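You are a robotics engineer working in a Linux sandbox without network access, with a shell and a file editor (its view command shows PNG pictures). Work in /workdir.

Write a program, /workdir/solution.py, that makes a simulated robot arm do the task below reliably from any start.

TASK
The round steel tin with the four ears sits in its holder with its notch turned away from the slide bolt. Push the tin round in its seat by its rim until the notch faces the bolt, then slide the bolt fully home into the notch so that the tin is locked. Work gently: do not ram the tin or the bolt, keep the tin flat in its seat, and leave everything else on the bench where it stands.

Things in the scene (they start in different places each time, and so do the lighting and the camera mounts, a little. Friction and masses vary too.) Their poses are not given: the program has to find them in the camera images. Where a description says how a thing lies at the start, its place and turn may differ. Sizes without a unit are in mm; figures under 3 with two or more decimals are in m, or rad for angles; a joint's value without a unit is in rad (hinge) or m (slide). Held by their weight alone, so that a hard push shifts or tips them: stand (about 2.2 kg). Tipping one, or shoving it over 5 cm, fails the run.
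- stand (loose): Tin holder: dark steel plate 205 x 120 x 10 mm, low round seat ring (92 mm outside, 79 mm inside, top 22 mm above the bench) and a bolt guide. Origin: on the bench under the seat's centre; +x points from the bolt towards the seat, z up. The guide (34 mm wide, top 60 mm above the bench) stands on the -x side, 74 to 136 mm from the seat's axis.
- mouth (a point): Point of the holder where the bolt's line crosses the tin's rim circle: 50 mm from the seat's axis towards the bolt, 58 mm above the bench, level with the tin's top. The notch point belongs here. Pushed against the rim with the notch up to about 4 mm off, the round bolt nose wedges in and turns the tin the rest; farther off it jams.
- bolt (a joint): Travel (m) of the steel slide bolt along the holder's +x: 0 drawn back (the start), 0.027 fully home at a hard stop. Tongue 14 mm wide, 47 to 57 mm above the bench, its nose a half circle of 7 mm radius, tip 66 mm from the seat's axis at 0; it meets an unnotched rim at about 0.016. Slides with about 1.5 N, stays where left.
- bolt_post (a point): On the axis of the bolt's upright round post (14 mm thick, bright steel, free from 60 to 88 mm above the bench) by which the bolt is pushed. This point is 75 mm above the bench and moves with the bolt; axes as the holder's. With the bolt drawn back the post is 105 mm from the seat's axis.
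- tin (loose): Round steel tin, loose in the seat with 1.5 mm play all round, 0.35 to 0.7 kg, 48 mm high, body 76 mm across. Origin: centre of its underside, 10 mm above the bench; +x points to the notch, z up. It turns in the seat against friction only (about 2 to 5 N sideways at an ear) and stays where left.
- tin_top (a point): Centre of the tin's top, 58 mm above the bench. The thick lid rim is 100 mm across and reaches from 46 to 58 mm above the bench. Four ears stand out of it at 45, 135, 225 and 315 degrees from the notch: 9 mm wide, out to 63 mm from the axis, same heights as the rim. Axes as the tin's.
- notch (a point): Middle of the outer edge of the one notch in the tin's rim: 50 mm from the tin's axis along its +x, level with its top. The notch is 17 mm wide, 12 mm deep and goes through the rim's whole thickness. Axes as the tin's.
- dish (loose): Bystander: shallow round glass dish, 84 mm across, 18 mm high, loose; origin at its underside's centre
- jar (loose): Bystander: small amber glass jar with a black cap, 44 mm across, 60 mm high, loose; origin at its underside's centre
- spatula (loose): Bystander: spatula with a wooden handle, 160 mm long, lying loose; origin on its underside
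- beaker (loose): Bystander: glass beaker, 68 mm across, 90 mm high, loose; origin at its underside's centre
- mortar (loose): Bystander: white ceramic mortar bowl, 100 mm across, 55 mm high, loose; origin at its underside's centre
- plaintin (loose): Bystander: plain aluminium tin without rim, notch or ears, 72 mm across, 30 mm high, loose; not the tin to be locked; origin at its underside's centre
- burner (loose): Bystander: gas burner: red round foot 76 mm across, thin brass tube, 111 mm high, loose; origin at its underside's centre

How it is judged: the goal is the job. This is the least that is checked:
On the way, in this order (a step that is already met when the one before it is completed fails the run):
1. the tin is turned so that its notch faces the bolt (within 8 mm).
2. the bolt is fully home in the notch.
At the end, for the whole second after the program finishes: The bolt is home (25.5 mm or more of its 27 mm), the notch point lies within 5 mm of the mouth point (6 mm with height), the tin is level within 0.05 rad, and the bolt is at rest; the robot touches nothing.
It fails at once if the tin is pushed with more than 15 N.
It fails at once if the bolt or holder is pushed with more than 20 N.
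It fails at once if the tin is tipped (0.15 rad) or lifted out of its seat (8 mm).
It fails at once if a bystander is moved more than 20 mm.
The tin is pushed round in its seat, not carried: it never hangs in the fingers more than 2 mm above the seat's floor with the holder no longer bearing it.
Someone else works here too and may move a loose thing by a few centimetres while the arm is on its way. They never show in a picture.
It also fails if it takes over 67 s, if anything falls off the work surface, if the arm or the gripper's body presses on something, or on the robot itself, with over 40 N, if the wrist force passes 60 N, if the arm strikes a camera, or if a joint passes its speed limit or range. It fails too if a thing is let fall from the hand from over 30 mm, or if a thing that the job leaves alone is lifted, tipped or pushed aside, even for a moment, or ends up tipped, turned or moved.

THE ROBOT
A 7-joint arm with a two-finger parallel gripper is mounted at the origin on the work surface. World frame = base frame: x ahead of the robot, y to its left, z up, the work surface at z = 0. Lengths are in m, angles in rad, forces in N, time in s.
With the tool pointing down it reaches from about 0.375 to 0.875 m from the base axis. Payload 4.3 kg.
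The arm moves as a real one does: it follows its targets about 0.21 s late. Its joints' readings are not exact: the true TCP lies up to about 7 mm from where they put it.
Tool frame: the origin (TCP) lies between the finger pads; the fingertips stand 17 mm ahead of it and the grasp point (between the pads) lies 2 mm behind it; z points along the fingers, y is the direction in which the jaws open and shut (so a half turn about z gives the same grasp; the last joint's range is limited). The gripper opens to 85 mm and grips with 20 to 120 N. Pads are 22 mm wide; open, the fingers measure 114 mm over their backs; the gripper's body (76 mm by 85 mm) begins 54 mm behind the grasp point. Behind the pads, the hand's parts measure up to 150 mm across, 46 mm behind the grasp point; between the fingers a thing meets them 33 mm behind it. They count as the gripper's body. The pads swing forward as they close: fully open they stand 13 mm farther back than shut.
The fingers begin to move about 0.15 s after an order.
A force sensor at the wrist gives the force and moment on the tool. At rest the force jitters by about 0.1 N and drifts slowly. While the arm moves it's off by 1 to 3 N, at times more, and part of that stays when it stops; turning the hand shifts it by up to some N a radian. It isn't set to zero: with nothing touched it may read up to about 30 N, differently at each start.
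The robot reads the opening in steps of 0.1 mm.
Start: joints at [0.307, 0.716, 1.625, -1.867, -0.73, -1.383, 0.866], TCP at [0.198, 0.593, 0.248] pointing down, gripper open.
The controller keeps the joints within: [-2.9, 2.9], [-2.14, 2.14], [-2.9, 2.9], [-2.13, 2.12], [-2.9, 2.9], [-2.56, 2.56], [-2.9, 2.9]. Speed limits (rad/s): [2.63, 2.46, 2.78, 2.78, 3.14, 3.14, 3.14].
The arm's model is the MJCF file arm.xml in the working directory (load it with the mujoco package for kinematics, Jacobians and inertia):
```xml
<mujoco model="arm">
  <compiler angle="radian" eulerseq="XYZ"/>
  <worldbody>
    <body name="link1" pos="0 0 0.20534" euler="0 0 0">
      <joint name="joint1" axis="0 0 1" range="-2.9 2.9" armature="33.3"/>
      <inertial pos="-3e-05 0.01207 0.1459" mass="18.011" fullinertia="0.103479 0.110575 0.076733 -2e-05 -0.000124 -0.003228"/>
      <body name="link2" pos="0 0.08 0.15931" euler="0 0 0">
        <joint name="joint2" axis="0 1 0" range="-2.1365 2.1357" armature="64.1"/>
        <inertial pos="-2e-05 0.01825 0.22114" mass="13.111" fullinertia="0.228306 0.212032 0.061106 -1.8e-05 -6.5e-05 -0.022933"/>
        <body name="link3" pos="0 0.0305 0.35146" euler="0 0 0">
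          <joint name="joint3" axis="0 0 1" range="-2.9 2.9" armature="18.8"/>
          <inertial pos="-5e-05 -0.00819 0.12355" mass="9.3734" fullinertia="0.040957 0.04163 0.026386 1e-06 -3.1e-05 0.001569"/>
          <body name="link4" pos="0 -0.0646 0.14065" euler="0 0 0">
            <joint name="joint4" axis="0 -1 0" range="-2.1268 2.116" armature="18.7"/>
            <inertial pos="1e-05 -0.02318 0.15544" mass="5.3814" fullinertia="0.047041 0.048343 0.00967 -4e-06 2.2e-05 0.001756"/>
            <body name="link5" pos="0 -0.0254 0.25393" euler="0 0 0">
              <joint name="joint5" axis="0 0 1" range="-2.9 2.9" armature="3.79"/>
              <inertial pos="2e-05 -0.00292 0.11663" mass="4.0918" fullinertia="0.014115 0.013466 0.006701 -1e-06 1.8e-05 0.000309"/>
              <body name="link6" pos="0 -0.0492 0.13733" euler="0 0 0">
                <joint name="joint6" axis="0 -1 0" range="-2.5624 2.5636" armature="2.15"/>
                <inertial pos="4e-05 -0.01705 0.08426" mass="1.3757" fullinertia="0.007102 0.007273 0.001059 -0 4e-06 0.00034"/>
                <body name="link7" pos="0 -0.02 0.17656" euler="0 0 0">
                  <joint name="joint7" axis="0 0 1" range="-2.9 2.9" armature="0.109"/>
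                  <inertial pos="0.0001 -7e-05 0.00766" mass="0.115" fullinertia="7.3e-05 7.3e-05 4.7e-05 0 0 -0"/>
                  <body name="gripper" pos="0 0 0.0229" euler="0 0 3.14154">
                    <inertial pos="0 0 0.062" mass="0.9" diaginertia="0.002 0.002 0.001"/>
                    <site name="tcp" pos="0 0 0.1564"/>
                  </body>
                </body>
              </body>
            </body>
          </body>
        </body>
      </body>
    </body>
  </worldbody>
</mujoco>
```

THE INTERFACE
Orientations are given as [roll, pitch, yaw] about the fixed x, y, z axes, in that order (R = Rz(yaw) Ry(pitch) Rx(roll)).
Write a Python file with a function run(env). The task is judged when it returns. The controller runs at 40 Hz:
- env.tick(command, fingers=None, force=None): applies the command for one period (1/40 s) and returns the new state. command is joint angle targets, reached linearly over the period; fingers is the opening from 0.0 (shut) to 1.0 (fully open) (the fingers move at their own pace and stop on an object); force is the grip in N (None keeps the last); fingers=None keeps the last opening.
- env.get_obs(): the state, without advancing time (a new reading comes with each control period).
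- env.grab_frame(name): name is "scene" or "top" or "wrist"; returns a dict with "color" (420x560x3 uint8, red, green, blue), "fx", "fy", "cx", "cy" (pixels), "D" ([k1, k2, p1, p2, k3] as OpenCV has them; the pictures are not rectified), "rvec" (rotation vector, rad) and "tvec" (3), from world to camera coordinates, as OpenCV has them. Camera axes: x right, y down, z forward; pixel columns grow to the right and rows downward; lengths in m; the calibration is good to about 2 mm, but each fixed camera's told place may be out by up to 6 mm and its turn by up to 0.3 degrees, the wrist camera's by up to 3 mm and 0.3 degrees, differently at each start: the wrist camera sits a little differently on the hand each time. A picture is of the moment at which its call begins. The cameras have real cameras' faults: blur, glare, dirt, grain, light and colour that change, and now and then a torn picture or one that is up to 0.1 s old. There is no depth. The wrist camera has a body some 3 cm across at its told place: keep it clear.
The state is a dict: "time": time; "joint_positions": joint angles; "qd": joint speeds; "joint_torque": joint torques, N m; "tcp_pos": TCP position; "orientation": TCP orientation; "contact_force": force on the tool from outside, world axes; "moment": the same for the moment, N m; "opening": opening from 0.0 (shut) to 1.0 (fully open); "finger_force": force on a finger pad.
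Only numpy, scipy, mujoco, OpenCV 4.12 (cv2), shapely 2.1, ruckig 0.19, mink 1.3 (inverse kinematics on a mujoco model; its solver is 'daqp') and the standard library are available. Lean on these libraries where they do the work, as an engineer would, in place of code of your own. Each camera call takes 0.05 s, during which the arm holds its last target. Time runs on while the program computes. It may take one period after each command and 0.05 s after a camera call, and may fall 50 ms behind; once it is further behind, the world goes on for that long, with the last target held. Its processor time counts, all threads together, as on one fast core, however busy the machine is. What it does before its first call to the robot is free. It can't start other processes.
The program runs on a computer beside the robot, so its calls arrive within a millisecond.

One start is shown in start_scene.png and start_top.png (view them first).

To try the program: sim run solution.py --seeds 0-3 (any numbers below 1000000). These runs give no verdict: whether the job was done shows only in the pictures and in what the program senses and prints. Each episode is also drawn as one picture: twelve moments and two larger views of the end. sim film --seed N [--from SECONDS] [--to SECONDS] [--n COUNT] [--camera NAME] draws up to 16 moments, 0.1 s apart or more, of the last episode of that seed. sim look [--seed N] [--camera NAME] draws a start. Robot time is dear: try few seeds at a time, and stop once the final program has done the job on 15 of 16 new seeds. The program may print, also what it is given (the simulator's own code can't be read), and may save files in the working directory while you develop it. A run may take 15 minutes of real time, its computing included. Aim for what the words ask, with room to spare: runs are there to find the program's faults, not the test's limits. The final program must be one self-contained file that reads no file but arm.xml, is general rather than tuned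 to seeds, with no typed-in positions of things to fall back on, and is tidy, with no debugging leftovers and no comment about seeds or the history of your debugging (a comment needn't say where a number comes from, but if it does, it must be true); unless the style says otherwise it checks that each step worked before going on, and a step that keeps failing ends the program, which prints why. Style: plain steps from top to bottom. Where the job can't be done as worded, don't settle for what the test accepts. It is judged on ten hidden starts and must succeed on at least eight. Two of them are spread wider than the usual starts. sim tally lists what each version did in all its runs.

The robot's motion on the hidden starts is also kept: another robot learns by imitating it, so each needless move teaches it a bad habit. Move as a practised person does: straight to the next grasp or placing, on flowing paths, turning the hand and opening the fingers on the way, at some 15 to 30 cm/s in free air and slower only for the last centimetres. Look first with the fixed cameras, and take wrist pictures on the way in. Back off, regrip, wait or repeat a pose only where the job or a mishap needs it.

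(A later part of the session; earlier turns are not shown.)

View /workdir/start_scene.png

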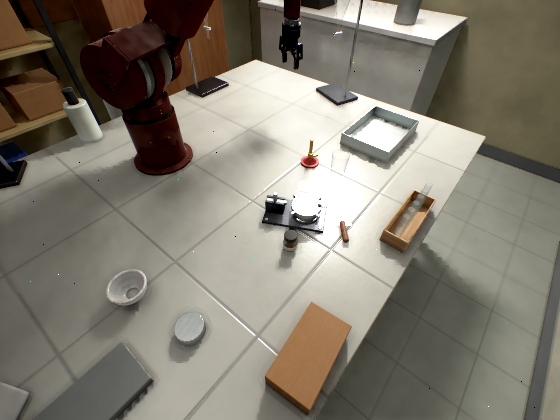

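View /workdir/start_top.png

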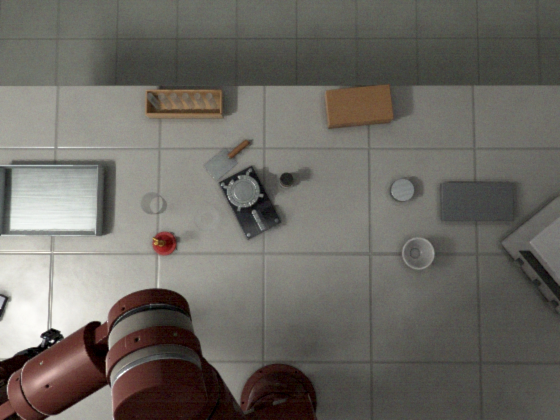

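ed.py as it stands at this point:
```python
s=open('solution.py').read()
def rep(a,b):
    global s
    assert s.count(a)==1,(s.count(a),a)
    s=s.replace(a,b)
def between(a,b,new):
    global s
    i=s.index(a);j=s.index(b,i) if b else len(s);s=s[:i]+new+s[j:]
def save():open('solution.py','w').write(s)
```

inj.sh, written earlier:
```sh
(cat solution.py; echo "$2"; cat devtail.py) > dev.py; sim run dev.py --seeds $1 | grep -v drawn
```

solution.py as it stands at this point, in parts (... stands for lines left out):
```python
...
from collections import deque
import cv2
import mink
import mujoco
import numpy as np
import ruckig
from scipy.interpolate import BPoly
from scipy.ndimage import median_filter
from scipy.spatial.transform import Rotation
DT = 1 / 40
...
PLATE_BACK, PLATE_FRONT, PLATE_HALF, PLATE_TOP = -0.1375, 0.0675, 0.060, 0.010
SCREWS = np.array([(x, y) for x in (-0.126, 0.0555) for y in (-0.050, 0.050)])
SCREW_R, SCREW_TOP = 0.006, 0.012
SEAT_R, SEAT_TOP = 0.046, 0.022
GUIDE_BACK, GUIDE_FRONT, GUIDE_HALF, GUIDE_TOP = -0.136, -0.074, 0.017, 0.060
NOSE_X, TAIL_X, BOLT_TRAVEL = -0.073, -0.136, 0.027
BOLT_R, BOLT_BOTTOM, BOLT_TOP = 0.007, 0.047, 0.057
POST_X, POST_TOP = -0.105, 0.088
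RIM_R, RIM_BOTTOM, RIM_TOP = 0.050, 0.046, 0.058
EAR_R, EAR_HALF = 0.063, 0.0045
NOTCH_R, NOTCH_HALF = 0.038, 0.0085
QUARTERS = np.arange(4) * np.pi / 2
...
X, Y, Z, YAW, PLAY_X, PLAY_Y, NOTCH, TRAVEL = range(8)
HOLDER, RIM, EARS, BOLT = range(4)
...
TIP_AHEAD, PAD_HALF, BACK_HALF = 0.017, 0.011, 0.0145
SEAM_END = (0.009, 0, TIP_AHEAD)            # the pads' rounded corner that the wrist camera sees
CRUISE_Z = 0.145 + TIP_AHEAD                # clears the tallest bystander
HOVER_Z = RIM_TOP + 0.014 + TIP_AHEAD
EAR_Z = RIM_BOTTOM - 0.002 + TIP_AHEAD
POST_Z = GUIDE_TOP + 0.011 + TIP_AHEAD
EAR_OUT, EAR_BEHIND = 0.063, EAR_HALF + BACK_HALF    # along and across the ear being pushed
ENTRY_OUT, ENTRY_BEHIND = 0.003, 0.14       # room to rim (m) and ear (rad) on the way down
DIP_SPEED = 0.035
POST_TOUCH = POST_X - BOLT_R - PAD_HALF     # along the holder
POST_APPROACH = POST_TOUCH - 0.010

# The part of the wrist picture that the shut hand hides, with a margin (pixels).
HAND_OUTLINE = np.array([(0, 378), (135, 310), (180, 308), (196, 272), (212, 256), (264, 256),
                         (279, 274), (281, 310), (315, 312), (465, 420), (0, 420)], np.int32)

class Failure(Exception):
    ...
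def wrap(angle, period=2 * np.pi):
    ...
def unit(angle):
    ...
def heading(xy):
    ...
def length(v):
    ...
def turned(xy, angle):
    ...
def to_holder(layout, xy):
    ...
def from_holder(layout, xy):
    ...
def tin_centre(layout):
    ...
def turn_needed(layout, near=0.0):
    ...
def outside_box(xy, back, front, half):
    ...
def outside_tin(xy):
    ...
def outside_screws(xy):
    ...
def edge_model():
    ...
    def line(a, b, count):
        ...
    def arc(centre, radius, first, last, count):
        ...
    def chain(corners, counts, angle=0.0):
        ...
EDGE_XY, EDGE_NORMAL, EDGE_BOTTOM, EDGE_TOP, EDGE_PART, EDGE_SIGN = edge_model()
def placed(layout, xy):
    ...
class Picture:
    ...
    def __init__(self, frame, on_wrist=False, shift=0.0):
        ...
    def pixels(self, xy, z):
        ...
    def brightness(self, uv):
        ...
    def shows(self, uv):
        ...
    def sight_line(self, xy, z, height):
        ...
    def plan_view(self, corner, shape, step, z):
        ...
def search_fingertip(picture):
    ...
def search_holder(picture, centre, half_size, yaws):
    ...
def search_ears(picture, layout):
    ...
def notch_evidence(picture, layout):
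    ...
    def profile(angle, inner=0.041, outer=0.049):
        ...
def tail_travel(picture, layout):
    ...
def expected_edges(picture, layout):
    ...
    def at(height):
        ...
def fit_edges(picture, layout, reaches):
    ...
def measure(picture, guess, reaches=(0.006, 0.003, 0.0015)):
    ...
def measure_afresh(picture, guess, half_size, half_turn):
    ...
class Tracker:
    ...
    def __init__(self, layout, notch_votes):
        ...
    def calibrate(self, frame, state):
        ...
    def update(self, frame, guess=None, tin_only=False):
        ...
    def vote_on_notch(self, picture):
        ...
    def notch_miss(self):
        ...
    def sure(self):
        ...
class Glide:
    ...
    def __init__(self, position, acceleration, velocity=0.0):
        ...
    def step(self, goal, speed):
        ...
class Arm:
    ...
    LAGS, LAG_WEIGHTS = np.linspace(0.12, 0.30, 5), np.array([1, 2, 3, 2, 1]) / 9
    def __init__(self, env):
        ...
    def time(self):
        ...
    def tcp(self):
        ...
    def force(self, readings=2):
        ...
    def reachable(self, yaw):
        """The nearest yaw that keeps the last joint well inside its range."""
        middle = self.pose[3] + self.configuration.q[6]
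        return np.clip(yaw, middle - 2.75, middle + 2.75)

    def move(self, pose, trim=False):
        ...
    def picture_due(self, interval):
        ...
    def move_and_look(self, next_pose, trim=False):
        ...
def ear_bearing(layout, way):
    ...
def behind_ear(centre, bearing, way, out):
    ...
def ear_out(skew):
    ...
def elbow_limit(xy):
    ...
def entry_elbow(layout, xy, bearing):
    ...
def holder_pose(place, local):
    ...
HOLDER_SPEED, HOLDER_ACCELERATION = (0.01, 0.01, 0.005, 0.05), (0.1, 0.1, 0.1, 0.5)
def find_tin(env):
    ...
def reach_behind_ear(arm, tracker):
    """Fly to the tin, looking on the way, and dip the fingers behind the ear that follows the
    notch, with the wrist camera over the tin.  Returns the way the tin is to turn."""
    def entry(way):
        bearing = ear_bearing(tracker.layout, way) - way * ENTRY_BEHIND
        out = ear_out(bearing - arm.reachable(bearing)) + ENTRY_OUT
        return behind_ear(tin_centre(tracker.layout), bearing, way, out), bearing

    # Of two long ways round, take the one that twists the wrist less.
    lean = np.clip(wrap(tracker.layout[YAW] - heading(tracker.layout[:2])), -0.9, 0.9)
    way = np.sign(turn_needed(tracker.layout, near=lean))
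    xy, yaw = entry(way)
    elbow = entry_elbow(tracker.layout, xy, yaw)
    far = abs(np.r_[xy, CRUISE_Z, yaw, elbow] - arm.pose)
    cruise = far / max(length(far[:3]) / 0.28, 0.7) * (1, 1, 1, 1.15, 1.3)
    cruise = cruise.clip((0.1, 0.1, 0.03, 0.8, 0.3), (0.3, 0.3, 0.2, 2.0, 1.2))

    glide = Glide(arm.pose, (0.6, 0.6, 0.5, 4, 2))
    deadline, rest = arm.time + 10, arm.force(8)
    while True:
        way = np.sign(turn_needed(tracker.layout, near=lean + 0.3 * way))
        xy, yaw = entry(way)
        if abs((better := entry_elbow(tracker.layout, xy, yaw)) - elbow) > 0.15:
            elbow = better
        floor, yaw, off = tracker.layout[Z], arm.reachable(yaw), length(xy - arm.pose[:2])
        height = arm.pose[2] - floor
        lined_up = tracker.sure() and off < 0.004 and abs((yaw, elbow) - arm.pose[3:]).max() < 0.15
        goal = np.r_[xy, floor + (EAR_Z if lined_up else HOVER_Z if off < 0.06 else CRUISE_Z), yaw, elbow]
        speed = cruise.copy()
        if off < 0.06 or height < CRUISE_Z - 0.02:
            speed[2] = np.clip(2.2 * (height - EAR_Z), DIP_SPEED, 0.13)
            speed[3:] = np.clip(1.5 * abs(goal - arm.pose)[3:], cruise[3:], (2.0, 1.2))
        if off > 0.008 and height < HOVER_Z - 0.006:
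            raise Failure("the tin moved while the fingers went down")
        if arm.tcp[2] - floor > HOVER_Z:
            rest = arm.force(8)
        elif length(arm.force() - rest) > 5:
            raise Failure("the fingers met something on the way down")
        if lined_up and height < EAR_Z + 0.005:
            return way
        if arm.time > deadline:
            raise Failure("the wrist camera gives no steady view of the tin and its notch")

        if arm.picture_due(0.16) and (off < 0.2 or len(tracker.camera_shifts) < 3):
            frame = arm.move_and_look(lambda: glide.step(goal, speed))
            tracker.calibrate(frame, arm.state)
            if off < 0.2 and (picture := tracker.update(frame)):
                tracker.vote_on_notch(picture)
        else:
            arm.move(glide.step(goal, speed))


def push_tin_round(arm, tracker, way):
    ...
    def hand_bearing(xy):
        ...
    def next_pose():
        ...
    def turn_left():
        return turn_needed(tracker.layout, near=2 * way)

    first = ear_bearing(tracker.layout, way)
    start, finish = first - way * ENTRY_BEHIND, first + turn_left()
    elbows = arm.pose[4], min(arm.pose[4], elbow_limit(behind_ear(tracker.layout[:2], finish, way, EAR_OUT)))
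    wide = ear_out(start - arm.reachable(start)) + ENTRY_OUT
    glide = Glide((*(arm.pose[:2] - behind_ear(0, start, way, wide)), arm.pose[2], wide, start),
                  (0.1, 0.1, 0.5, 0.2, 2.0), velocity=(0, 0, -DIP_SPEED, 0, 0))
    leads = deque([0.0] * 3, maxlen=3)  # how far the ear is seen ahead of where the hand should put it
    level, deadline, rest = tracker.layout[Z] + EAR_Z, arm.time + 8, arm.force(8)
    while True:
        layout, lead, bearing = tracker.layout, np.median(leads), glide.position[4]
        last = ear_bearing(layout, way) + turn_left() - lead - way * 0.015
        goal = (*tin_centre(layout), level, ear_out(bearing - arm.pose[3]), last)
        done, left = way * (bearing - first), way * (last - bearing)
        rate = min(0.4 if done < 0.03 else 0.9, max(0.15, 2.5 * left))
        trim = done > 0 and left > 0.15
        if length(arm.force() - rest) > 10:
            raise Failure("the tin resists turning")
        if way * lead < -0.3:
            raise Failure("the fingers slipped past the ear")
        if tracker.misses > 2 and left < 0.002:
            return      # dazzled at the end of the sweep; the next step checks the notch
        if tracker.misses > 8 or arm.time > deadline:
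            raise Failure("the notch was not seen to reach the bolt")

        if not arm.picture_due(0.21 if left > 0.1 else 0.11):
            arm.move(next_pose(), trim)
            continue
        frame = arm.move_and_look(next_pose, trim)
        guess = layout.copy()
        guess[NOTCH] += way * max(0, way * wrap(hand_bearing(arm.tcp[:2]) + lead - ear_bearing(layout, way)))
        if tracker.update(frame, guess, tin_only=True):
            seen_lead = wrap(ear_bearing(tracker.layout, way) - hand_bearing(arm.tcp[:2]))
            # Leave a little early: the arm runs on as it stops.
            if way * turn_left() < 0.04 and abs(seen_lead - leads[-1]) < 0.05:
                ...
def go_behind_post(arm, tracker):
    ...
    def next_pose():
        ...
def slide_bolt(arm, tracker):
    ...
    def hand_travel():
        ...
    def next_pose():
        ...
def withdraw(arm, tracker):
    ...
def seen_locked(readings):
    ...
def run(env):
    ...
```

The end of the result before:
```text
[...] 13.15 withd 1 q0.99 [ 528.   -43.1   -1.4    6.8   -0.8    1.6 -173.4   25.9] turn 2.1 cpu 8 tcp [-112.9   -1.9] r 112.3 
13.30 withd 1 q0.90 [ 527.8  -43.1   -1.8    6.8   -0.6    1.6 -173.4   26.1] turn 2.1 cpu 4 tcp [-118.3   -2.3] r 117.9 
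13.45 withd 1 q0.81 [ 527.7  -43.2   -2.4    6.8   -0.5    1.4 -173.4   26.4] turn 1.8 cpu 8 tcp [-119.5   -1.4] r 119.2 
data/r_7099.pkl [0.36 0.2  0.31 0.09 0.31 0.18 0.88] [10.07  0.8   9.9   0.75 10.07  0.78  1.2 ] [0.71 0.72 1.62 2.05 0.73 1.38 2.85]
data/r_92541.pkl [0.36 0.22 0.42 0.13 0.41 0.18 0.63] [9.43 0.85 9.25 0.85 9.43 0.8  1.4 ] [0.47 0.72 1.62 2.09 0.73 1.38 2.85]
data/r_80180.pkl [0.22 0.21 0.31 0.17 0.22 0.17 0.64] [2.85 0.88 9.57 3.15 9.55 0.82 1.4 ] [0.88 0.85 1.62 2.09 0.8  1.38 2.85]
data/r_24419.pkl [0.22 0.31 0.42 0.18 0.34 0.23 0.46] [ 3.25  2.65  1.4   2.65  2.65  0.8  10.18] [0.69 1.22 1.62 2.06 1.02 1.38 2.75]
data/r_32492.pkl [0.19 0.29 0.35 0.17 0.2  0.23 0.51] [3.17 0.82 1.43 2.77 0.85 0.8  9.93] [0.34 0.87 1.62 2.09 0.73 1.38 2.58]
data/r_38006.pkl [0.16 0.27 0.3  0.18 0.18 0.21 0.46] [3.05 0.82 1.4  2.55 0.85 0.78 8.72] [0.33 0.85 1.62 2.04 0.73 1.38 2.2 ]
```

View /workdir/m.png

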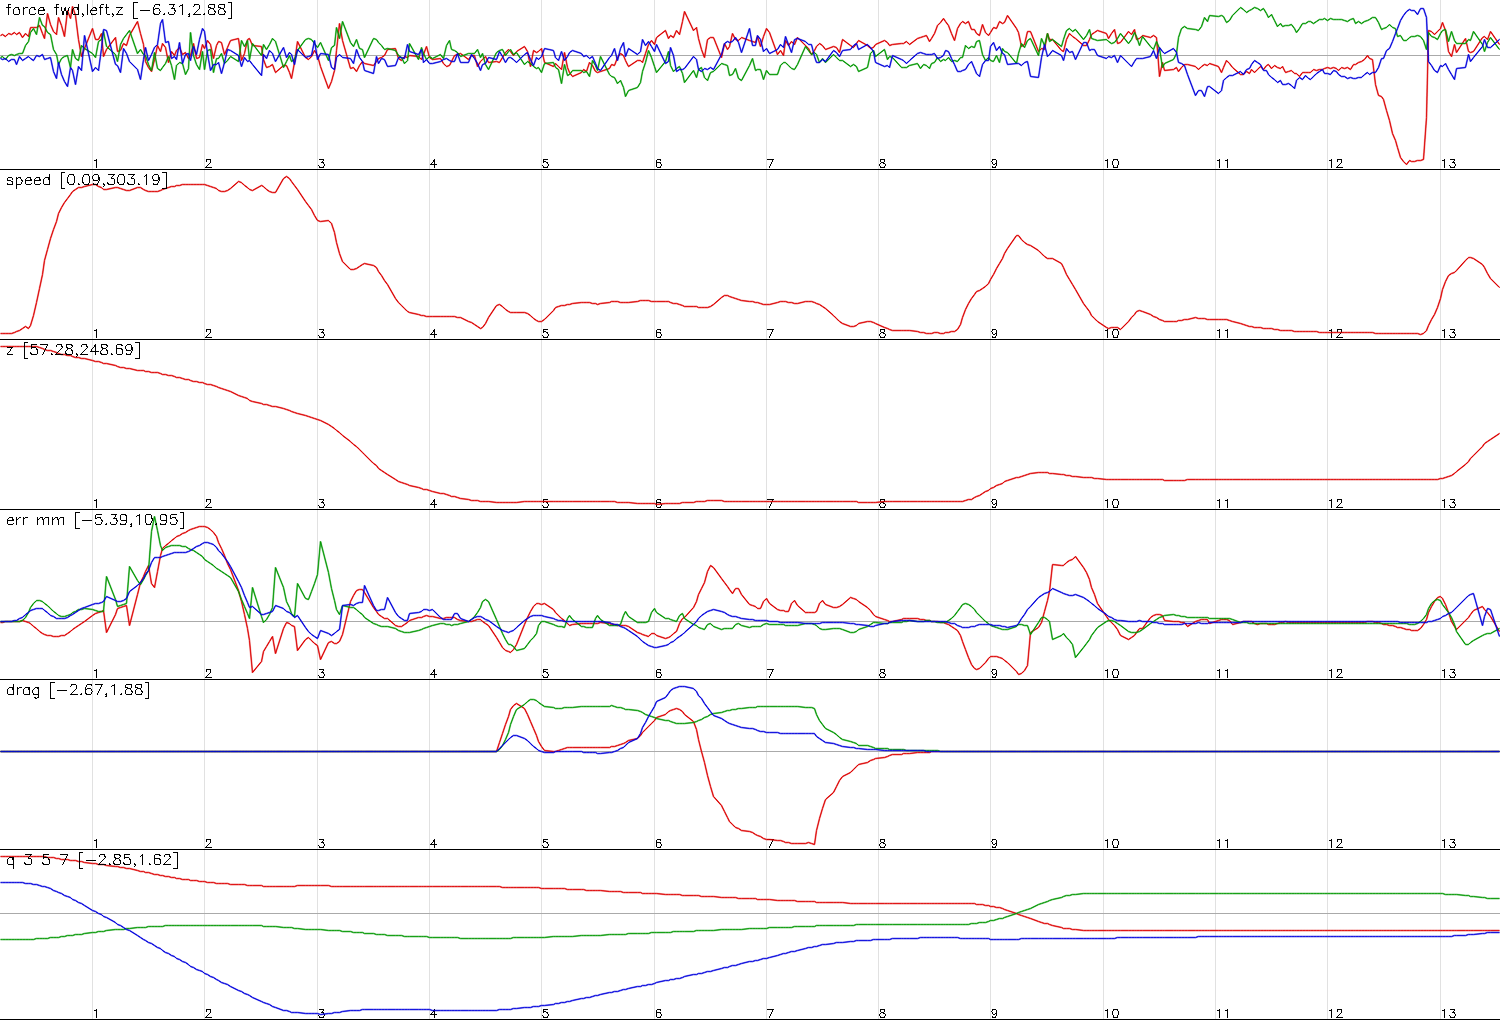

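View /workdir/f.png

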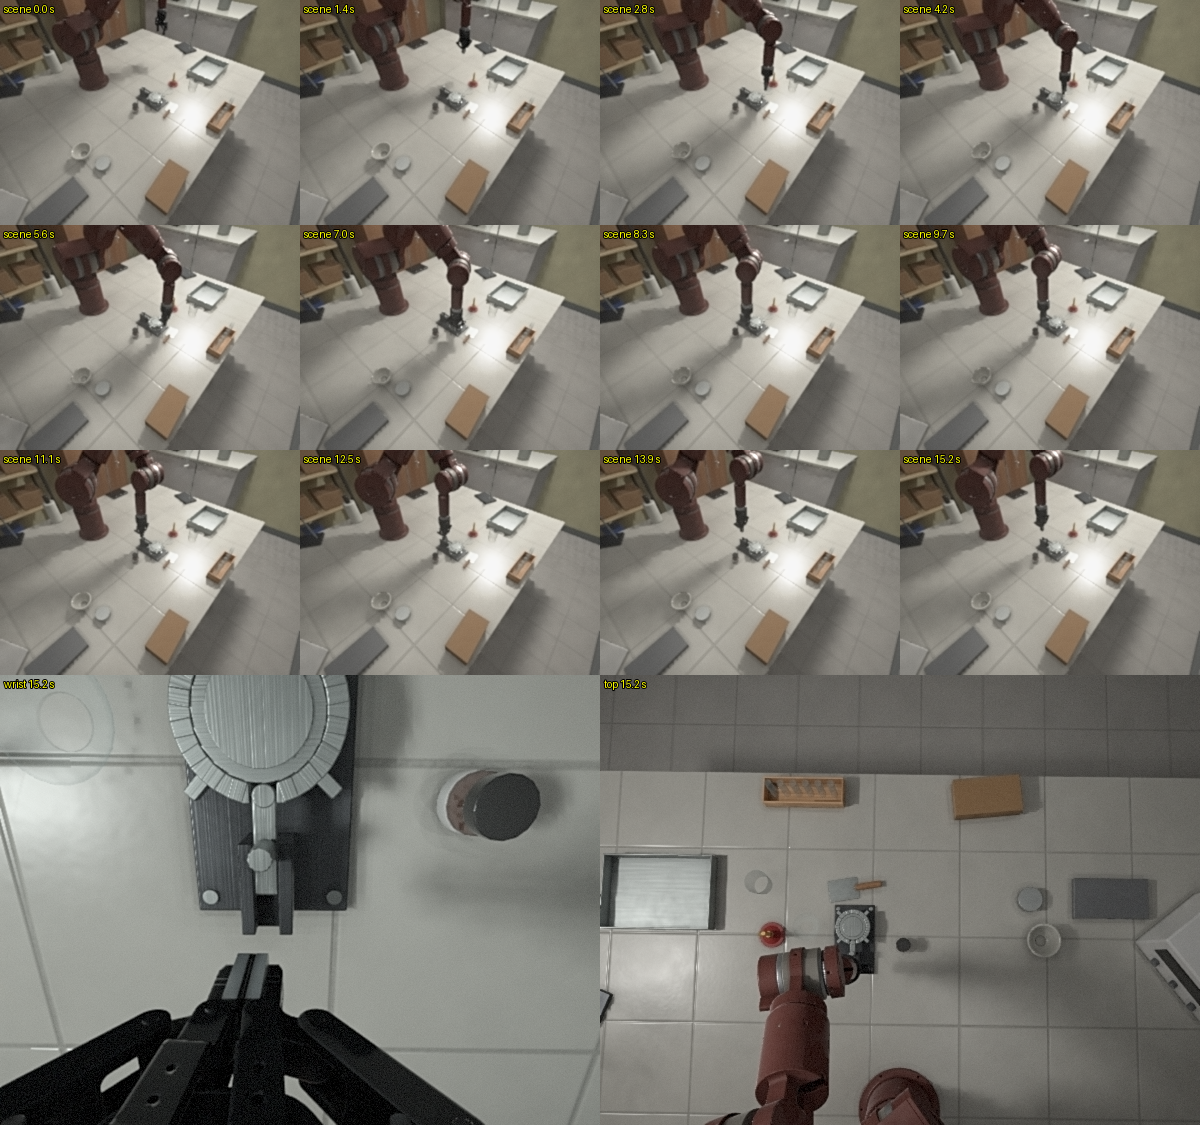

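```bash
cd /workdir; python - <<'E'
from ed import *
rep("max(length(far[:3]) / 0.28, 0.7)","max(length(far[:3]) / 0.28, far[3] / 1.3, 0.7)")
rep("(0.3, 0.3, 0.2, 2.0, 1.2)","(0.3, 0.3, 0.2, 1.5, 1.1)")
rep("cruise[3:], (2.0, 1.2))","cruise[3:], (1.5, 1.1))")
rep("middle - 2.75, middle + 2.75","middle - 2.72, middle + 2.72")
rep("- lead - way * 0.015\n","- lead - way * RUN_ON\n")
rep("            # Leave a little early: the arm runs on as it stops.\n","")
rep("turn_left() < 0.04 and","turn_left() < RUN_ON + 0.025 and")
rep("DIP_SPEED = 0.035\n","RUN_ON = 0.026                              # allowance for the arm's run-on and the tin's play (rad)\nDIP_SPEED = 0.035\n")
save()
E
J='
_up=Tracker.update;_cal=Tracker.calibrate;_ft=find_tin;_off=np.array(OFF)
def _shift(f):return {**f,"tvec":f["tvec"]-Rotation.from_rotvec(f["rvec"]).apply(_off)}
def find_tin(env):
    t=_ft(env);t.layout[:2]+=_off[:2];return t
def _c(s,f,st):
    if st["tcp_pos"][2]<ZZ:_off[:]=0
    _cal(s,f,st)
Tracker.calibrate=_c
Tracker.update=lambda s,f,*a,**k:_up(s,_shift(f),*a,**k)'
sh inj.sh 43 "OFF=[.03,-.025,0];ZZ=.16$J"; sh inj.sh 44 "OFF=[-.035,.01,0];ZZ=.125$J"; cat solution.py
```

```text
seed 43: stopped at 33.00 s: the program stopped with an error, or used up its computing time (33.0 s)
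  peaks (forces smoothed over 0.04 s; joint_speed as a share of its limit): {'wrist_N': 1.06, 'joint_speed': 0.59}
  printed:
    Traceback (most recent call last):
      File "/workdir/dev.py", line 861, in run
        print('   over deg %.1f'%(-np.sign(turn_needed(L))*turn_needed(M[-2][2])*57.3),'r %.1f-%.1f'%(min(r),max(r)),'F push',pk(1),'lead %.1f'%((sl[-1]['L'][TRAVEL]-to_holder(sl[-1]['L'],sl[-1]['tcp'][:2])[0]+POST_TOUCH)*1e3),'side %.1f'%max(abs(to_holder(l['L'],l['tcp'][:2])[1])*1e3 for l in sl[-4:]),'z %.1f'%(M[1][2][2]*1e3),'moved from top %.0f'%(length(M[1][2][:2]-L[:2])*1e3),'stand shift %.1f'%(length(D['looks'][-1]['est'][:2]-sl[-1]['est'][:2])*1e3),'q4 %.2f'%min(k[2]['joint_positions'][3] for k in D['ticks']),'elbow %.2f>%.2f'%(D['ticks'][np.searchsorted(t,M[1][1])][0][4],D['ticks'][-1][0][4]),'skew %.0f'%(57.3*(ear_bearing(M[1][2],np.sign(turn_needed(L)))-D['ticks'][np.searchsorted(t,M[1][1])][0][3])),'votes',M[1][3].round(1))
                                                                                                      ~~~^^^
    ValueError: min() iterable argument is empty
    Attempt 1 failed: the wrist camera gives no steady view of the tin and its notch.
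    Attempt 2 failed: the wrist camera gives no steady view of the tin and its notch.
    Attempt 3 failed: the wrist camera gives no steady view of the tin and its notch.
    Giving up: the tin was not seen locked after three attempts.
    key 5371 xy [ 0.535 -0.112] yaw 23 turn -115 votes [ 1.2  -0.45 -0.51 -0.51] miss 143 / 147 [('reach', 0.0), ('withd', 10.0), ('reach', 11.0), ('withd', 21.0), ('reach', 22.0), ('withd', 32.0)]
1 run
seed 44: ran (16.02 s)
  peaks (forces smoothed over 0.04 s; joint_speed as a share of its limit): {'wrist_N': 6.33, 'joint_speed': 0.62}
  printed:
    The bolt was felt to stop and is seen at 27.0 mm.
    The tin is locked.
    key 28073 xy [ 0.633 -0.032] yaw 32 turn -135 votes [ 1.2  -0.44 -0.51 -0.43] miss 5 / 46 [('reach', 0.0), ('push_', 5.0), ('go_be', 9.1), ('slide', 10.7), ('withd', 13.8)]
       over deg 1.0 r 65.3-71.9 F push 2.2 lead 1.3 side 2.2 z -0.6 moved from top 34 stand shift 0.1 q4 -2.09 elbow 0.90>0.66 skew 18 votes [ 2.4 -1.6 -2.  -0.4]
1 run
"""Turn the tin by one of its ears until the notch faces the bolt, then slide the bolt home.

The shut fingers are the pusher for both.  The top camera finds the holder; the wrist camera
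then follows holder, tin and bolt by fitting their edges.  Units are m, rad, N and s.
"""
from collections import deque

import cv2
import mink
import mujoco
import numpy as np
import ruckig
from scipy.interpolate import BPoly
from scipy.ndimage import median_filter
from scipy.spatial.transform import Rotation

DT = 1 / 40

# Holder and tin.
PLATE_BACK, PLATE_FRONT, PLATE_HALF, PLATE_TOP = -0.1375, 0.0675, 0.060, 0.010
SCREWS = np.array([(x, y) for x in (-0.126, 0.0555) for y in (-0.050, 0.050)])
SCREW_R, SCREW_TOP = 0.006, 0.012
SEAT_R, SEAT_TOP = 0.046, 0.022
GUIDE_BACK, GUIDE_FRONT, GUIDE_HALF, GUIDE_TOP = -0.136, -0.074, 0.017, 0.060
NOSE_X, TAIL_X, BOLT_TRAVEL = -0.073, -0.136, 0.027
BOLT_R, BOLT_BOTTOM, BOLT_TOP = 0.007, 0.047, 0.057
POST_X, POST_TOP = -0.105, 0.088
RIM_R, RIM_BOTTOM, RIM_TOP = 0.050, 0.046, 0.058
EAR_R, EAR_HALF = 0.063, 0.0045
NOTCH_R, NOTCH_HALF = 0.038, 0.0085
QUARTERS = np.arange(4) * np.pi / 2

# A "layout" is a vector: the holder's place and heading, the tin's offset in its seat and the
# heading of its notch (all along world axes), and the bolt's travel.
X, Y, Z, YAW, PLAY_X, PLAY_Y, NOTCH, TRAVEL = range(8)
HOLDER, RIM, EARS, BOLT = range(4)

# The shut fingers, and the TCP's places while they work.
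TIP_AHEAD, PAD_HALF, BACK_HALF = 0.017, 0.011, 0.0145
SEAM_END = (0.009, 0, TIP_AHEAD)            # the pads' rounded corner that the wrist camera sees
CRUISE_Z = 0.145 + TIP_AHEAD                # clears the tallest bystander
HOVER_Z = RIM_TOP + 0.014 + TIP_AHEAD
EAR_Z = RIM_BOTTOM - 0.002 + TIP_AHEAD
POST_Z = GUIDE_TOP + 0.011 + TIP_AHEAD
EAR_OUT, EAR_BEHIND = 0.063, EAR_HALF + BACK_HALF    # along and across the ear being pushed
ENTRY_OUT, ENTRY_BEHIND = 0.003, 0.14       # room to rim (m) and ear (rad) on the way down
RUN_ON = 0.026                              # allowance for the arm's run-on and the tin's play (rad)
DIP_SPEED = 0.035
POST_TOUCH = POST_X - BOLT_R - PAD_HALF     # along the holder
POST_APPROACH = POST_TOUCH - 0.010

# The part of the wrist picture that the shut hand hides, with a margin (pixels).
HAND_OUTLINE = np.array([(0, 378), (135, 310), (180, 308), (196, 272), (212, 256), (264, 256),
                         (279, 274), (281, 310), (315, 312), (465, 420), (0, 420)], np.int32)


class Failure(Exception):
    """A step cannot be completed."""


# ---------------------------------------------------------------- geometry

def wrap(angle, period=2 * np.pi):
    return (angle + period / 2) % period - period / 2


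def unit(angle):
    return np.stack([np.cos(angle), np.sin(angle)], axis=-1)


def heading(xy):
    return np.arctan2(xy[..., 1], xy[..., 0])


def length(v):
    return np.linalg.norm(v, axis=-1)


def turned(xy, angle):
    c, s = np.cos(angle), np.sin(angle)
    return np.asarray(xy) @ np.array([[c, s], [-s, c]])


def to_holder(layout, xy):
    return turned(xy - layout[:2], -layout[YAW])


def from_holder(layout, xy):
    return layout[:2] + turned(xy, layout[YAW])


def tin_centre(layout):
    return layout[:2] + layout[[PLAY_X, PLAY_Y]]


def turn_needed(layout, near=0.0):
    """The turn of the tin that brings the notch to the mouth (the one closest to `near`)."""
    mouth = from_holder(layout, (-RIM_R, 0))
    return near + wrap(heading(mouth - tin_centre(layout)) - layout[NOTCH] - near)


def outside_box(xy, back, front, half):
    """How far points lie outside a box along the x axis (negative inside)."""
    return np.maximum(np.maximum(back - xy[..., 0], xy[..., 0] - front), abs(xy[..., 1]) - half)


def outside_tin(xy):
    """How far points in the tin's frame lie outside its rim and ears."""
    by_ear = length(xy)[..., None] * unit(wrap(heading(xy) - np.pi / 4, np.pi / 2))
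    return np.minimum(length(xy) - RIM_R, outside_box(by_ear, 0, EAR_R, EAR_HALF))


def outside_screws(xy):
    return length(xy[..., None, :] - SCREWS).min(axis=-1) - SCREW_R


def edge_model():
    """Points on the parts' outlines: place, outward normal, the heights of the side face,
    the part, and whether the picture gets brighter (+1) or darker (-1) outwards."""
    def line(a, b, count):
        along = np.subtract(b, a)
        return np.linspace(a, b, count + 2)[1:-1], np.tile(unit(heading(along) - np.pi / 2), (count, 1))

    def arc(centre, radius, first, last, count):
        normal = unit(np.linspace(first, last, count))
        return centre + radius * normal, normal

    def chain(corners, counts, angle=0.0):
        corners = turned(corners, angle)
        return [line(a, b, n) for a, b, n in zip(corners, corners[1:], counts)]

    plate = chain([(PLATE_BACK, -PLATE_HALF), (PLATE_FRONT, -PLATE_HALF), (PLATE_FRONT, PLATE_HALF),
                   (PLATE_BACK, PLATE_HALF), (PLATE_BACK, -PLATE_HALF)], (44, 26, 44, 26))
    screws = [arc(screw, SCREW_R, 0, 5.5, 8) for screw in SCREWS]
    notch = chain([(RIM_R, -NOTCH_HALF), (NOTCH_R, -NOTCH_HALF), (NOTCH_R, NOTCH_HALF),
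                   (RIM_R, NOTCH_HALF)], (6, 0, 6))
    ears, rim = [], []
    for quarter in QUARTERS:
        ears += chain([(RIM_R, -EAR_HALF), (EAR_R, -EAR_HALF), (EAR_R, EAR_HALF), (RIM_R, EAR_HALF)],
                      (7, 3, 7), quarter + np.pi / 4)
        rim += [arc(0, RIM_R, quarter + side * 0.22, quarter + side * 0.64, 9) for side in (-1, 1)]
    nose = [arc((NOSE_X, 0), BOLT_R, -1.6, 1.6, 15)]
    groups = [(plate, 0, PLATE_TOP, HOLDER, 1), (screws, SCREW_TOP, SCREW_TOP, HOLDER, -1),
              (rim, RIM_BOTTOM, RIM_TOP, RIM, -1), (ears + notch, RIM_BOTTOM, RIM_TOP, EARS, -1),
              (nose, BOLT_BOTTOM, BOLT_TOP, BOLT, -1)]
    rows = np.vstack([np.hstack([xy, normal, np.tile(tags, (len(xy), 1))])
                      for pieces, *tags in groups for xy, normal in pieces])
    return rows[:, :2], rows[:, 2:4], *rows[:, 4:].T


EDGE_XY, EDGE_NORMAL, EDGE_BOTTOM, EDGE_TOP, EDGE_PART, EDGE_SIGN = edge_model()


def placed(layout, xy):
    """World places of the edge model's points `xy`, each given in its own part's frame."""
    on_holder = from_holder(layout, xy + np.outer(EDGE_PART == BOLT, (layout[TRAVEL], 0)))
    on_tin = tin_centre(layout) + turned(xy, layout[NOTCH])
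    return np.where(((EDGE_PART == RIM) | (EDGE_PART == EARS))[:, None], on_tin, on_holder)


# ---------------------------------------------------------------- seeing

class Picture:
    """A grey picture and its camera, which stands `shift` (camera axes) from its told place."""

    def __init__(self, frame, on_wrist=False, shift=0.0):
        grey = cv2.cvtColor(frame["color"].astype(np.float32), cv2.COLOR_RGB2GRAY)
        self.grey = cv2.GaussianBlur(grey, (0, 0), 1.0 if on_wrist else 0.5)
        self.clear = np.zeros(grey.shape, np.float32)
        self.clear[4:-4, 4:-4] = 1
        if on_wrist:
            cv2.fillPoly(self.clear, [HAND_OUTLINE], 0)
        self.matrix = np.array([[frame["fx"], 0, frame["cx"]], [0, frame["fy"], frame["cy"]], [0, 0, 1]])
        self.distortion = frame["D"]
        self.rvec, self.tvec = frame["rvec"], frame["tvec"] - shift
        self.rotation = Rotation.from_rotvec(self.rvec)
        self.eye = -self.rotation.inv().apply(self.tvec)

    def pixels(self, xy, z):
        points = np.concatenate([xy, np.broadcast_to(z, xy.shape[:-1])[..., None]], axis=-1)
        uv, _ = cv2.projectPoints(points.reshape(-1, 3), self.rvec, self.tvec, self.matrix, self.distortion)
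        return uv.reshape(xy.shape)

    def brightness(self, uv):
        return cv2.remap(self.grey, uv.astype(np.float32), None, cv2.INTER_LINEAR,
                         borderMode=cv2.BORDER_REPLICATE)

    def shows(self, uv):
        return cv2.remap(self.clear, uv.astype(np.float32), None, cv2.INTER_NEAREST) > 0

    def sight_line(self, xy, z, height):
        """Where the lines of sight to the points (xy, z) pass the given height."""
        return xy + (self.eye[:2] - xy) * np.asarray((height - z) / (self.eye[2] - z))[..., None]

    def plan_view(self, corner, shape, step, z):
        """Pixels of a level grid (rows along x, columns along y), and which of them show."""
        r = self.rotation.as_matrix()
        to_camera = np.c_[r[:, 1] * step, r[:, 0] * step, r @ (*corner, z) + self.tvec]
        uv, pinhole = (cv2.initUndistortRectifyMap(self.matrix, d, np.linalg.inv(to_camera), np.eye(3),
                                                   shape[::-1], cv2.CV_32FC2)[0]
                       for d in (self.distortion, None))
        return uv, self.shows(uv) & self.shows(pinhole)


def search_fingertip(picture):
    """Match score and pixel of the end of the seam between the shut pads."""
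    sketch = np.full((50, 66), 1.0, np.float32)
    for shade, outline in ((0.0, [(-41, 42), (-31, 16), (-24, 12), (26, 12), (29, 17), (28, 42)]),
                           (0.8, [(-28, 42), (-13, 0), (15, 0), (8, 42)]),
                           (0.3, [(-13, 42), (-2, 0), (2, 0), (-7, 42)])):
        cv2.fillPoly(sketch, [np.array(outline) + (33, 12)], shade)
    scores = cv2.matchTemplate(np.log(picture.grey[236:322, 188:286] + 10), sketch, cv2.TM_CCOEFF_NORMED)
    _, score, _, corner = cv2.minMaxLoc(scores)
    return score, np.add(corner, (188 + 33, 236 + 12))


def search_holder(picture, centre, half_size, yaws):
    """Rough place and heading of the dark plate with the bright disc on it."""
    step, reach, ahead = 0.005, 26, -(PLATE_BACK + PLATE_FRONT) / 2
    cells = (np.asarray(half_size) / step).astype(int) + reach
    corner = centre - cells * step
    uv, shown = picture.plan_view(corner, tuple(2 * cells + 1), step, PLATE_TOP)
    view = np.log(picture.brightness(uv) + 10)
    view[~shown] = np.percentile(view[shown], (3, 80)).mean() if shown.any() else 0
    grid = np.dstack(np.mgrid[-reach:reach + 1, -reach:reach + 1]) * step
    disc, disc_edge = picture.sight_line(centre + np.array([(0, 0), (RIM_R, 0)]), RIM_TOP, PLATE_TOP) - centre
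    matches = []
    for yaw in yaws:
        xy = grid - ahead * unit(yaw)
        bright = outside_box(turned(xy, -yaw), PLATE_BACK, PLATE_FRONT, PLATE_HALF) > 0
        bright |= length(xy - disc) < length(disc_edge - disc)
        scores = cv2.matchTemplate(view, bright.astype(np.float32), cv2.TM_CCOEFF_NORMED)
        _, score, _, (column, row) = cv2.minMaxLoc(scores)
        matches.append((score, *(corner + (np.array([row, column]) + reach) * step + ahead * unit(yaw)), yaw))
    return max(matches)[1:]


def search_ears(picture, layout):
    """The notch heading, within an eighth of a turn of the layout's, that best explains the ears."""
    angles = layout[NOTCH] + np.radians(np.arange(0, 360, 2))
    ring = np.array([0.044, 0.054, 0.056, 0.058, 0.060])[:, None, None] * unit(angles)
    xy = tin_centre(layout) + ring
    uv = picture.pixels(xy, RIM_TOP)
    seen, shown = picture.brightness(uv), picture.shows(uv)[1:]
    steel, seen = median_filter(seen[0], 21, mode="wrap"), seen[1:]
    # An ear differs from what lies on both sides of it, and is more like the rim.
    left, right = np.roll(seen, 5, axis=1), np.roll(seen, -5, axis=1)
    shown &= np.roll(shown, 5, axis=1) & np.roll(shown, -5, axis=1)
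    ridge = np.maximum(seen - np.maximum(left, right), np.minimum(left, right) - seen).clip(0)
    like_rim = abs(seen - steel) < np.minimum(abs(left - steel), abs(right - steel))
    score = (np.sqrt(ridge) * like_rim * shown).reshape(-1, 45).sum(axis=0)
    score = sum(np.roll(score, k) for k in range(-2, 3))
    return layout[NOTCH] + wrap(np.radians(2 * score.argmax() - 45), np.pi / 2)


def notch_evidence(picture, layout):
    """For the four gaps between the ears, starting at the layout's notch: positive if the rim
    is broken there, negative if it is whole, zero if the picture cannot tell."""
    def profile(angle, inner=0.041, outer=0.049):
        xy = np.linspace(inner, outer, 5)[:, None, None] * unit(angle + np.linspace(-0.11, 0.11, 5))
        uv = picture.pixels(tin_centre(layout) + xy, layout[Z] + RIM_TOP)
        return np.median(np.log(picture.brightness(uv) + 5), axis=1) if picture.shows(uv).all() else None

    evidence = np.zeros(4)
    for i, gap in enumerate(layout[NOTCH] + QUARTERS):
        middle, beyond = profile(gap), profile(gap, 0.052, 0.055)
        rim = [p for p in (profile(gap - 0.39), profile(gap + 0.39)) if p is not None]
        if rim and middle is not None and beyond is not None:
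            # The bright seat ring may fill part of the notch, so two differing radii are enough.
            background = np.median(beyond) - np.median(rim)
            darker, brighter = np.min(rim, axis=0) - middle, middle - np.max(rim, axis=0)
< truncated lines 294-522 >
...l(7, pose[4]))
        for _ in range(2):
            self.configuration.integrate_inplace(mink.solve_ik(
                self.configuration, [self.hand_task, self.elbow_task], 1, "daqp", 1e-6, limits=self.limits), 1)
        self.state = self.env.tick(self.configuration.q, fingers=0.0, force=40)
        self.pose = np.array(pose)
        self.forces.append(self.state["contact_force"])
        self.sent.extend([(self.time - 0.999 * DT, *self.sent[-1][1:]), (self.time, *target)])
        times, *places = np.transpose(self.sent)
        due = [np.interp(self.time - self.LAGS, times, p) @ self.LAG_WEIGHTS for p in places]
        wanted = 0.75 * np.clip(due - self.tcp, -0.004, 0.004) if trim else 0
        self.drag += 0.15 * (wanted - self.drag)

    def picture_due(self, interval):
        return self.time - self.last_picture > interval and self.state["opening"] < 0.005

    def move_and_look(self, next_pose, trim=False):
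        """Take a wrist frame on the move.  The call holds the target for two periods, so the
        path runs one period ahead before it and catches up after it."""
        next_pose()
        self.move(next_pose(), trim)
        self.last_picture = self.time
        frame = self.env.grab_frame("wrist")
        next_pose()
        return frame


def ear_bearing(layout, way):
    """Heading from the ear that follows the notch, turning `way` (+1 or -1), to the tin's centre."""
    bearing = layout[NOTCH] - way * np.pi / 4 + np.pi
    near = layout[YAW] - way * 0.75 * np.pi
    return near + wrap(bearing - near)


def behind_ear(centre, bearing, way, out):
    """Place of the TCP with a finger's back against an ear of the given bearing."""
    return centre + turned((-out, way * EAR_BEHIND), bearing)


def ear_out(skew):
    """How far out along the ear to push; a hand held askew to it needs more room by the rim."""
    return EAR_OUT + 0.004 * min(abs(skew) / 0.6, 1)


def elbow_limit(xy):
    """The greatest elbow swing with which the fourth joint can fold enough to reach xy."""
    return max(7 * (length(xy) - 0.475), -1.3)


def entry_elbow(layout, xy, bearing):
    """The elbow swing to start with: one that serves the whole job, unless the wrist needs its help."""
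    twist = bearing - heading(xy)
    plain = min(0, elbow_limit(from_holder(layout, (POST_APPROACH, 0))))
    if twist < 0:
        return min(plain, max(2 * (twist + 2.7), -0.9))
    return max(plain, min(1.5 * (twist - 2.95), 0.9, elbow_limit(xy)))


def holder_pose(place, local):
    """The pose for one given relative to the holder's (x, y, z, yaw)."""
    return np.r_[from_holder(place, local[:2]), place[2:4] + local[2:4], local[4]]


HOLDER_SPEED, HOLDER_ACCELERATION = (0.01, 0.01, 0.005, 0.05), (0.1, 0.1, 0.1, 0.5)


# ---------------------------------------------------------------- the steps

def find_tin(env):
    """Find holder, ears and notch in the top camera, anywhere in reach ahead of the robot."""
    for _ in range(4):
        frames = [env.grab_frame("top") for _ in range(3)]
        picture = Picture({**frames[0], "color": np.median([f["color"] for f in frames], axis=0)})
        middle_of_reach = np.eye(8)[X] * 0.6
        layout, shares = measure_afresh(picture, middle_of_reach, (0.3, 0.55), np.pi)
        if shares[[HOLDER, RIM]].min() > 0.6:
            votes = 3 * notch_evidence(picture, layout)     # this camera looks straight into the notch
            layout[NOTCH] += QUARTERS[votes.argmax()]
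            layout[[Z, TRAVEL]] = 0
            return Tracker(layout, np.roll(votes, -votes.argmax()))
    raise Failure("the top camera does not show the holder with the tin")


def reach_behind_ear(arm, tracker):
    """Fly to the tin, looking on the way, and dip the fingers behind the ear that follows the
    notch, with the wrist camera over the tin.  Returns the way the tin is to turn."""
    def entry(way):
        bearing = ear_bearing(tracker.layout, way) - way * ENTRY_BEHIND
        out = ear_out(bearing - arm.reachable(bearing)) + ENTRY_OUT
        return behind_ear(tin_centre(tracker.layout), bearing, way, out), bearing

    # Of two long ways round, take the one that twists the wrist less.
    lean = np.clip(wrap(tracker.layout[YAW] - heading(tracker.layout[:2])), -0.9, 0.9)
    way = np.sign(turn_needed(tracker.layout, near=lean))
    xy, yaw = entry(way)
    elbow = entry_elbow(tracker.layout, xy, yaw)
    far = abs(np.r_[xy, CRUISE_Z, yaw, elbow] - arm.pose)
    cruise = far / max(length(far[:3]) / 0.28, far[3] / 1.3, 0.7) * (1, 1, 1, 1.15, 1.3)
    cruise = cruise.clip((0.1, 0.1, 0.03, 0.8, 0.3), (0.3, 0.3, 0.2, 1.5, 1.1))

    glide = Glide(arm.pose, (0.6, 0.6, 0.5, 4, 2))
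    deadline, rest = arm.time + 10, arm.force(8)
    while True:
        way = np.sign(turn_needed(tracker.layout, near=lean + 0.3 * way))
        xy, yaw = entry(way)
        if abs((better := entry_elbow(tracker.layout, xy, yaw)) - elbow) > 0.15:
            elbow = better
        floor, yaw, off = tracker.layout[Z], arm.reachable(yaw), length(xy - arm.pose[:2])
        height = arm.pose[2] - floor
        lined_up = tracker.sure() and off < 0.004 and abs((yaw, elbow) - arm.pose[3:]).max() < 0.15
        goal = np.r_[xy, floor + (EAR_Z if lined_up else HOVER_Z if off < 0.06 else CRUISE_Z), yaw, elbow]
        speed = cruise.copy()
        if off < 0.06 or height < CRUISE_Z - 0.02:
            speed[2] = np.clip(2.2 * (height - EAR_Z), DIP_SPEED, 0.13)
            speed[3:] = np.clip(1.5 * abs(goal - arm.pose)[3:], cruise[3:], (1.5, 1.1))
        if off > 0.008 and height < HOVER_Z - 0.006:
            raise Failure("the tin moved while the fingers went down")
        if arm.tcp[2] - floor > HOVER_Z:
            rest = arm.force(8)
        elif length(arm.force() - rest) > 5:
            raise Failure("the fingers met something on the way down")
        if lined_up and height < EAR_Z + 0.005:
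            return way
        if arm.time > deadline:
            raise Failure("the wrist camera gives no steady view of the tin and its notch")

        if arm.picture_due(0.16) and (off < 0.2 or len(tracker.camera_shifts) < 3):
            frame = arm.move_and_look(lambda: glide.step(goal, speed))
            tracker.calibrate(frame, arm.state)
            if off < 0.2 and (picture := tracker.update(frame)):
                tracker.vote_on_notch(picture)
        else:
            arm.move(glide.step(goal, speed))


def push_tin_round(arm, tracker, way):
    """Sweep the ear round the tin's axis until the wrist camera sees the notch at the mouth."""
    def hand_bearing(xy):
        inward = tin_centre(tracker.layout) - xy
        return heading(inward) + way * np.arcsin(EAR_BEHIND / length(inward))

    def next_pose():
        *centre, z, out, bearing = glide.step(goal, (0.01, 0.01, DIP_SPEED, 0.008, rate))
        elbow = np.interp((bearing - start) / (finish - start), (0, 1), elbows)
        return np.r_[behind_ear(centre, bearing, way, out), z, arm.reachable(bearing), elbow]

    def turn_left():
        return turn_needed(tracker.layout, near=2 * way)

    first = ear_bearing(tracker.layout, way)
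    start, finish = first - way * ENTRY_BEHIND, first + turn_left()
    elbows = arm.pose[4], min(arm.pose[4], elbow_limit(behind_ear(tracker.layout[:2], finish, way, EAR_OUT)))
    wide = ear_out(start - arm.reachable(start)) + ENTRY_OUT
    glide = Glide((*(arm.pose[:2] - behind_ear(0, start, way, wide)), arm.pose[2], wide, start),
                  (0.1, 0.1, 0.5, 0.2, 2.0), velocity=(0, 0, -DIP_SPEED, 0, 0))
    leads = deque([0.0] * 3, maxlen=3)  # how far the ear is seen ahead of where the hand should put it
    level, deadline, rest = tracker.layout[Z] + EAR_Z, arm.time + 8, arm.force(8)
    while True:
        layout, lead, bearing = tracker.layout, np.median(leads), glide.position[4]
        last = ear_bearing(layout, way) + turn_left() - lead - way * RUN_ON
        goal = (*tin_centre(layout), level, ear_out(bearing - arm.pose[3]), last)
        done, left = way * (bearing - first), way * (last - bearing)
        rate = min(0.4 if done < 0.03 else 0.9, max(0.15, 2.5 * left))
        trim = done > 0 and left > 0.15
        if length(arm.force() - rest) > 10:
            raise Failure("the tin resists turning")
        if way * lead < -0.3:
            raise Failure("the fingers slipped past the ear")
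        if tracker.misses > 2 and left < 0.002:
            return      # dazzled at the end of the sweep; the next step checks the notch
        if tracker.misses > 8 or arm.time > deadline:
            raise Failure("the notch was not seen to reach the bolt")

        if not arm.picture_due(0.21 if left > 0.1 else 0.11):
            arm.move(next_pose(), trim)
            continue
        frame = arm.move_and_look(next_pose, trim)
        guess = layout.copy()
        guess[NOTCH] += way * max(0, way * wrap(hand_bearing(arm.tcp[:2]) + lead - ear_bearing(layout, way)))
        if tracker.update(frame, guess, tin_only=True):
            seen_lead = wrap(ear_bearing(tracker.layout, way) - hand_bearing(arm.tcp[:2]))
            if way * turn_left() < RUN_ON + 0.025 and abs(seen_lead - leads[-1]) < 0.05:
                return
            if done > 0:
                leads.append(seen_lead)


def go_behind_post(arm, tracker):
    """Leave the ear sideways, curve round the post and check the notch from behind the bolt."""
    def next_pose():
        place = glide.step((*tracker.layout[:4], 1), (*HOLDER_SPEED, 0.85))
        return holder_pose(place, curve(place[4]))

    x, y = to_holder(tracker.layout, arm.pose[:2])
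    z, yaw = arm.pose[2:4] - tracker.layout[2:4]
    side, elbow = np.clip(y / RIM_R, -1, 1), arm.pose[4]
    last_elbow = min(elbow, elbow_limit(from_holder(tracker.layout, (POST_APPROACH, 0))) + 0.05)
    curve = BPoly(np.array([(x, y, z, yaw, elbow),
                            (x + 0.004, y + side * 0.012, z + 0.004, yaw, elbow),
                            (x + 0.004, y + side * 0.012, POST_Z + 0.025, yaw, elbow),
                            (POST_APPROACH - 0.005, side * 0.065, POST_Z + 0.005, 0, last_elbow),
                            (POST_APPROACH - 0.012, 0, POST_Z, 0, last_elbow),
                            (POST_APPROACH, 0, POST_Z, 0, last_elbow)])[:, None], (0, 1))
    glide = Glide((*tracker.layout[:4], 0), (*HOLDER_ACCELERATION, 3))
    while glide.position[4] < 0.995:
        if glide.position[4] > 0.5 and arm.picture_due(0.16):
            if picture := tracker.update(arm.move_and_look(next_pose)):
                tracker.vote_on_notch(picture)
        else:
            arm.move(next_pose())
    if tracker.misses > 2:
        raise Failure("the notch cannot be seen from behind the bolt")
    if tracker.notch_miss() > 0.003:
        raise Failure(f"the notch stopped {1000 * tracker.notch_miss():.1f} mm from the bolt's line")


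def slide_bolt(arm, tracker):
    """Push the post along the holder, ever more slowly, until the bolt is felt on its stop."""
    def hand_travel():
        return to_holder(tracker.layout, arm.tcp[:2])[0] - POST_TOUCH

    def next_pose():
        place = glide.step((*tracker.layout[:4], 2 * BOLT_TRAVEL), (*HOLDER_SPEED, speed))
        return holder_pose(place, (POST_TOUCH + place[4], 0, POST_Z, 0, arm.pose[4]))

    start = to_holder(tracker.layout, arm.pose[:2])[0]
    glide = Glide((*(arm.pose[:2] - start * unit(arm.pose[3])), arm.pose[2] - POST_Z, arm.pose[3],
                   start - POST_TOUCH), (*HOLDER_ACCELERATION, 0.2))
    leads = deque([0.0], maxlen=5)      # how far the bolt is seen ahead of where the hand should put it
    rest = sliding = arm.force(8)
    while True:
        lead = np.median(leads)
        travel, left = hand_travel() + lead, BOLT_TRAVEL - lead - glide.position[4]
        speed = np.clip(2.5 * left, 0.003, 0.028)
        if travel < 0.013:
            sliding = arm.force(8)
        pushed, extra = (np.array([rest, sliding]) - arm.force())[:, :2] @ unit(arm.pose[3])
        if extra > 2.5 and travel > BOLT_TRAVEL - 0.003 or pushed > 8:
            break
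        if left < -0.008:
            raise Failure("the bolt's stop was not felt")

        if travel < 0.018 and arm.picture_due(0.16):
            frame = arm.move_and_look(next_pose)
            tracker.layout[TRAVEL] = max(tracker.layout[TRAVEL], hand_travel() + lead)
            if tracker.update(frame) and travel > 0.001:
                if abs(seen_lead := tracker.recent[-1][TRAVEL] - hand_travel()) < 0.004:
                    leads.append(seen_lead)
        else:
            arm.move(next_pose())
    tracker.layout[TRAVEL] = min(travel, BOLT_TRAVEL)
    if travel < BOLT_TRAVEL - 0.003:
        raise Failure(f"the bolt stuck after {1000 * travel:.1f} mm")


def withdraw(arm, tracker):
    """Back the fingers off whatever they touch and rise above the post.
    Returns the bolt's travel as read in the pictures taken on the way."""
    glide = Glide(arm.pose, (0.6, 0.6, 0.5, 4, 2))
    start, top = arm.pose, max(arm.pose[2], POST_TOP + 0.045 + TIP_AHEAD)
    goal, speed = np.r_[start[:2] - 0.025 * unit(start[3]), start[2:]], (0.06, 0.06, 0.15, 1, 1)
    readings = []
    while length(arm.pose[:3] - (*goal[:2], top)) > 1e-4 or arm.tcp[2] < top - 0.008:
        if length(arm.pose[:2] - start[:2]) > 0.003:
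            goal[2] = top
        if length(arm.tcp - start[:3]) > 0.015 and arm.picture_due(0.11):
            if picture := tracker.update(arm.move_and_look(lambda: glide.step(goal, speed))):
                readings.append(tail_travel(picture, tracker.recent[-1]))
        else:
            arm.move(glide.step(goal, speed))
    return [reading for reading in readings if reading is not None]


def seen_locked(readings):
    """Whether the pictures taken after letting go show the bolt home."""
    if not readings:
        print("The bolt could not be seen after the push.")
        return False
    travel = np.median(readings)
    print(f"The bolt was felt to stop and is seen at {1000 * travel:.1f} mm.")
    return travel > BOLT_TRAVEL - 0.0015


def run(env):
    cv2.setNumThreads(1)
    arm = Arm(env)
    try:
        tracker = find_tin(env)
    except Failure as failure:
        print(f"Giving up: {failure}.")
        return

    for attempt in range(1, 4):
        try:
            nose_in_notch = tracker.layout[TRAVEL] > 0.022
            if tracker.notch_miss() > 0.002 and not nose_in_notch:
                way = reach_behind_ear(arm, tracker)
                push_tin_round(arm, tracker, way)
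            go_behind_post(arm, tracker)
            slide_bolt(arm, tracker)
        except Failure as failure:
            print(f"Attempt {attempt} failed: {failure}.")
            withdraw(arm, tracker)
            continue
        readings = withdraw(arm, tracker)
        if seen_locked(readings):
            print("The tin is locked.")
            return
    print("Giving up: the tin was not seen locked after three attempts.")
```

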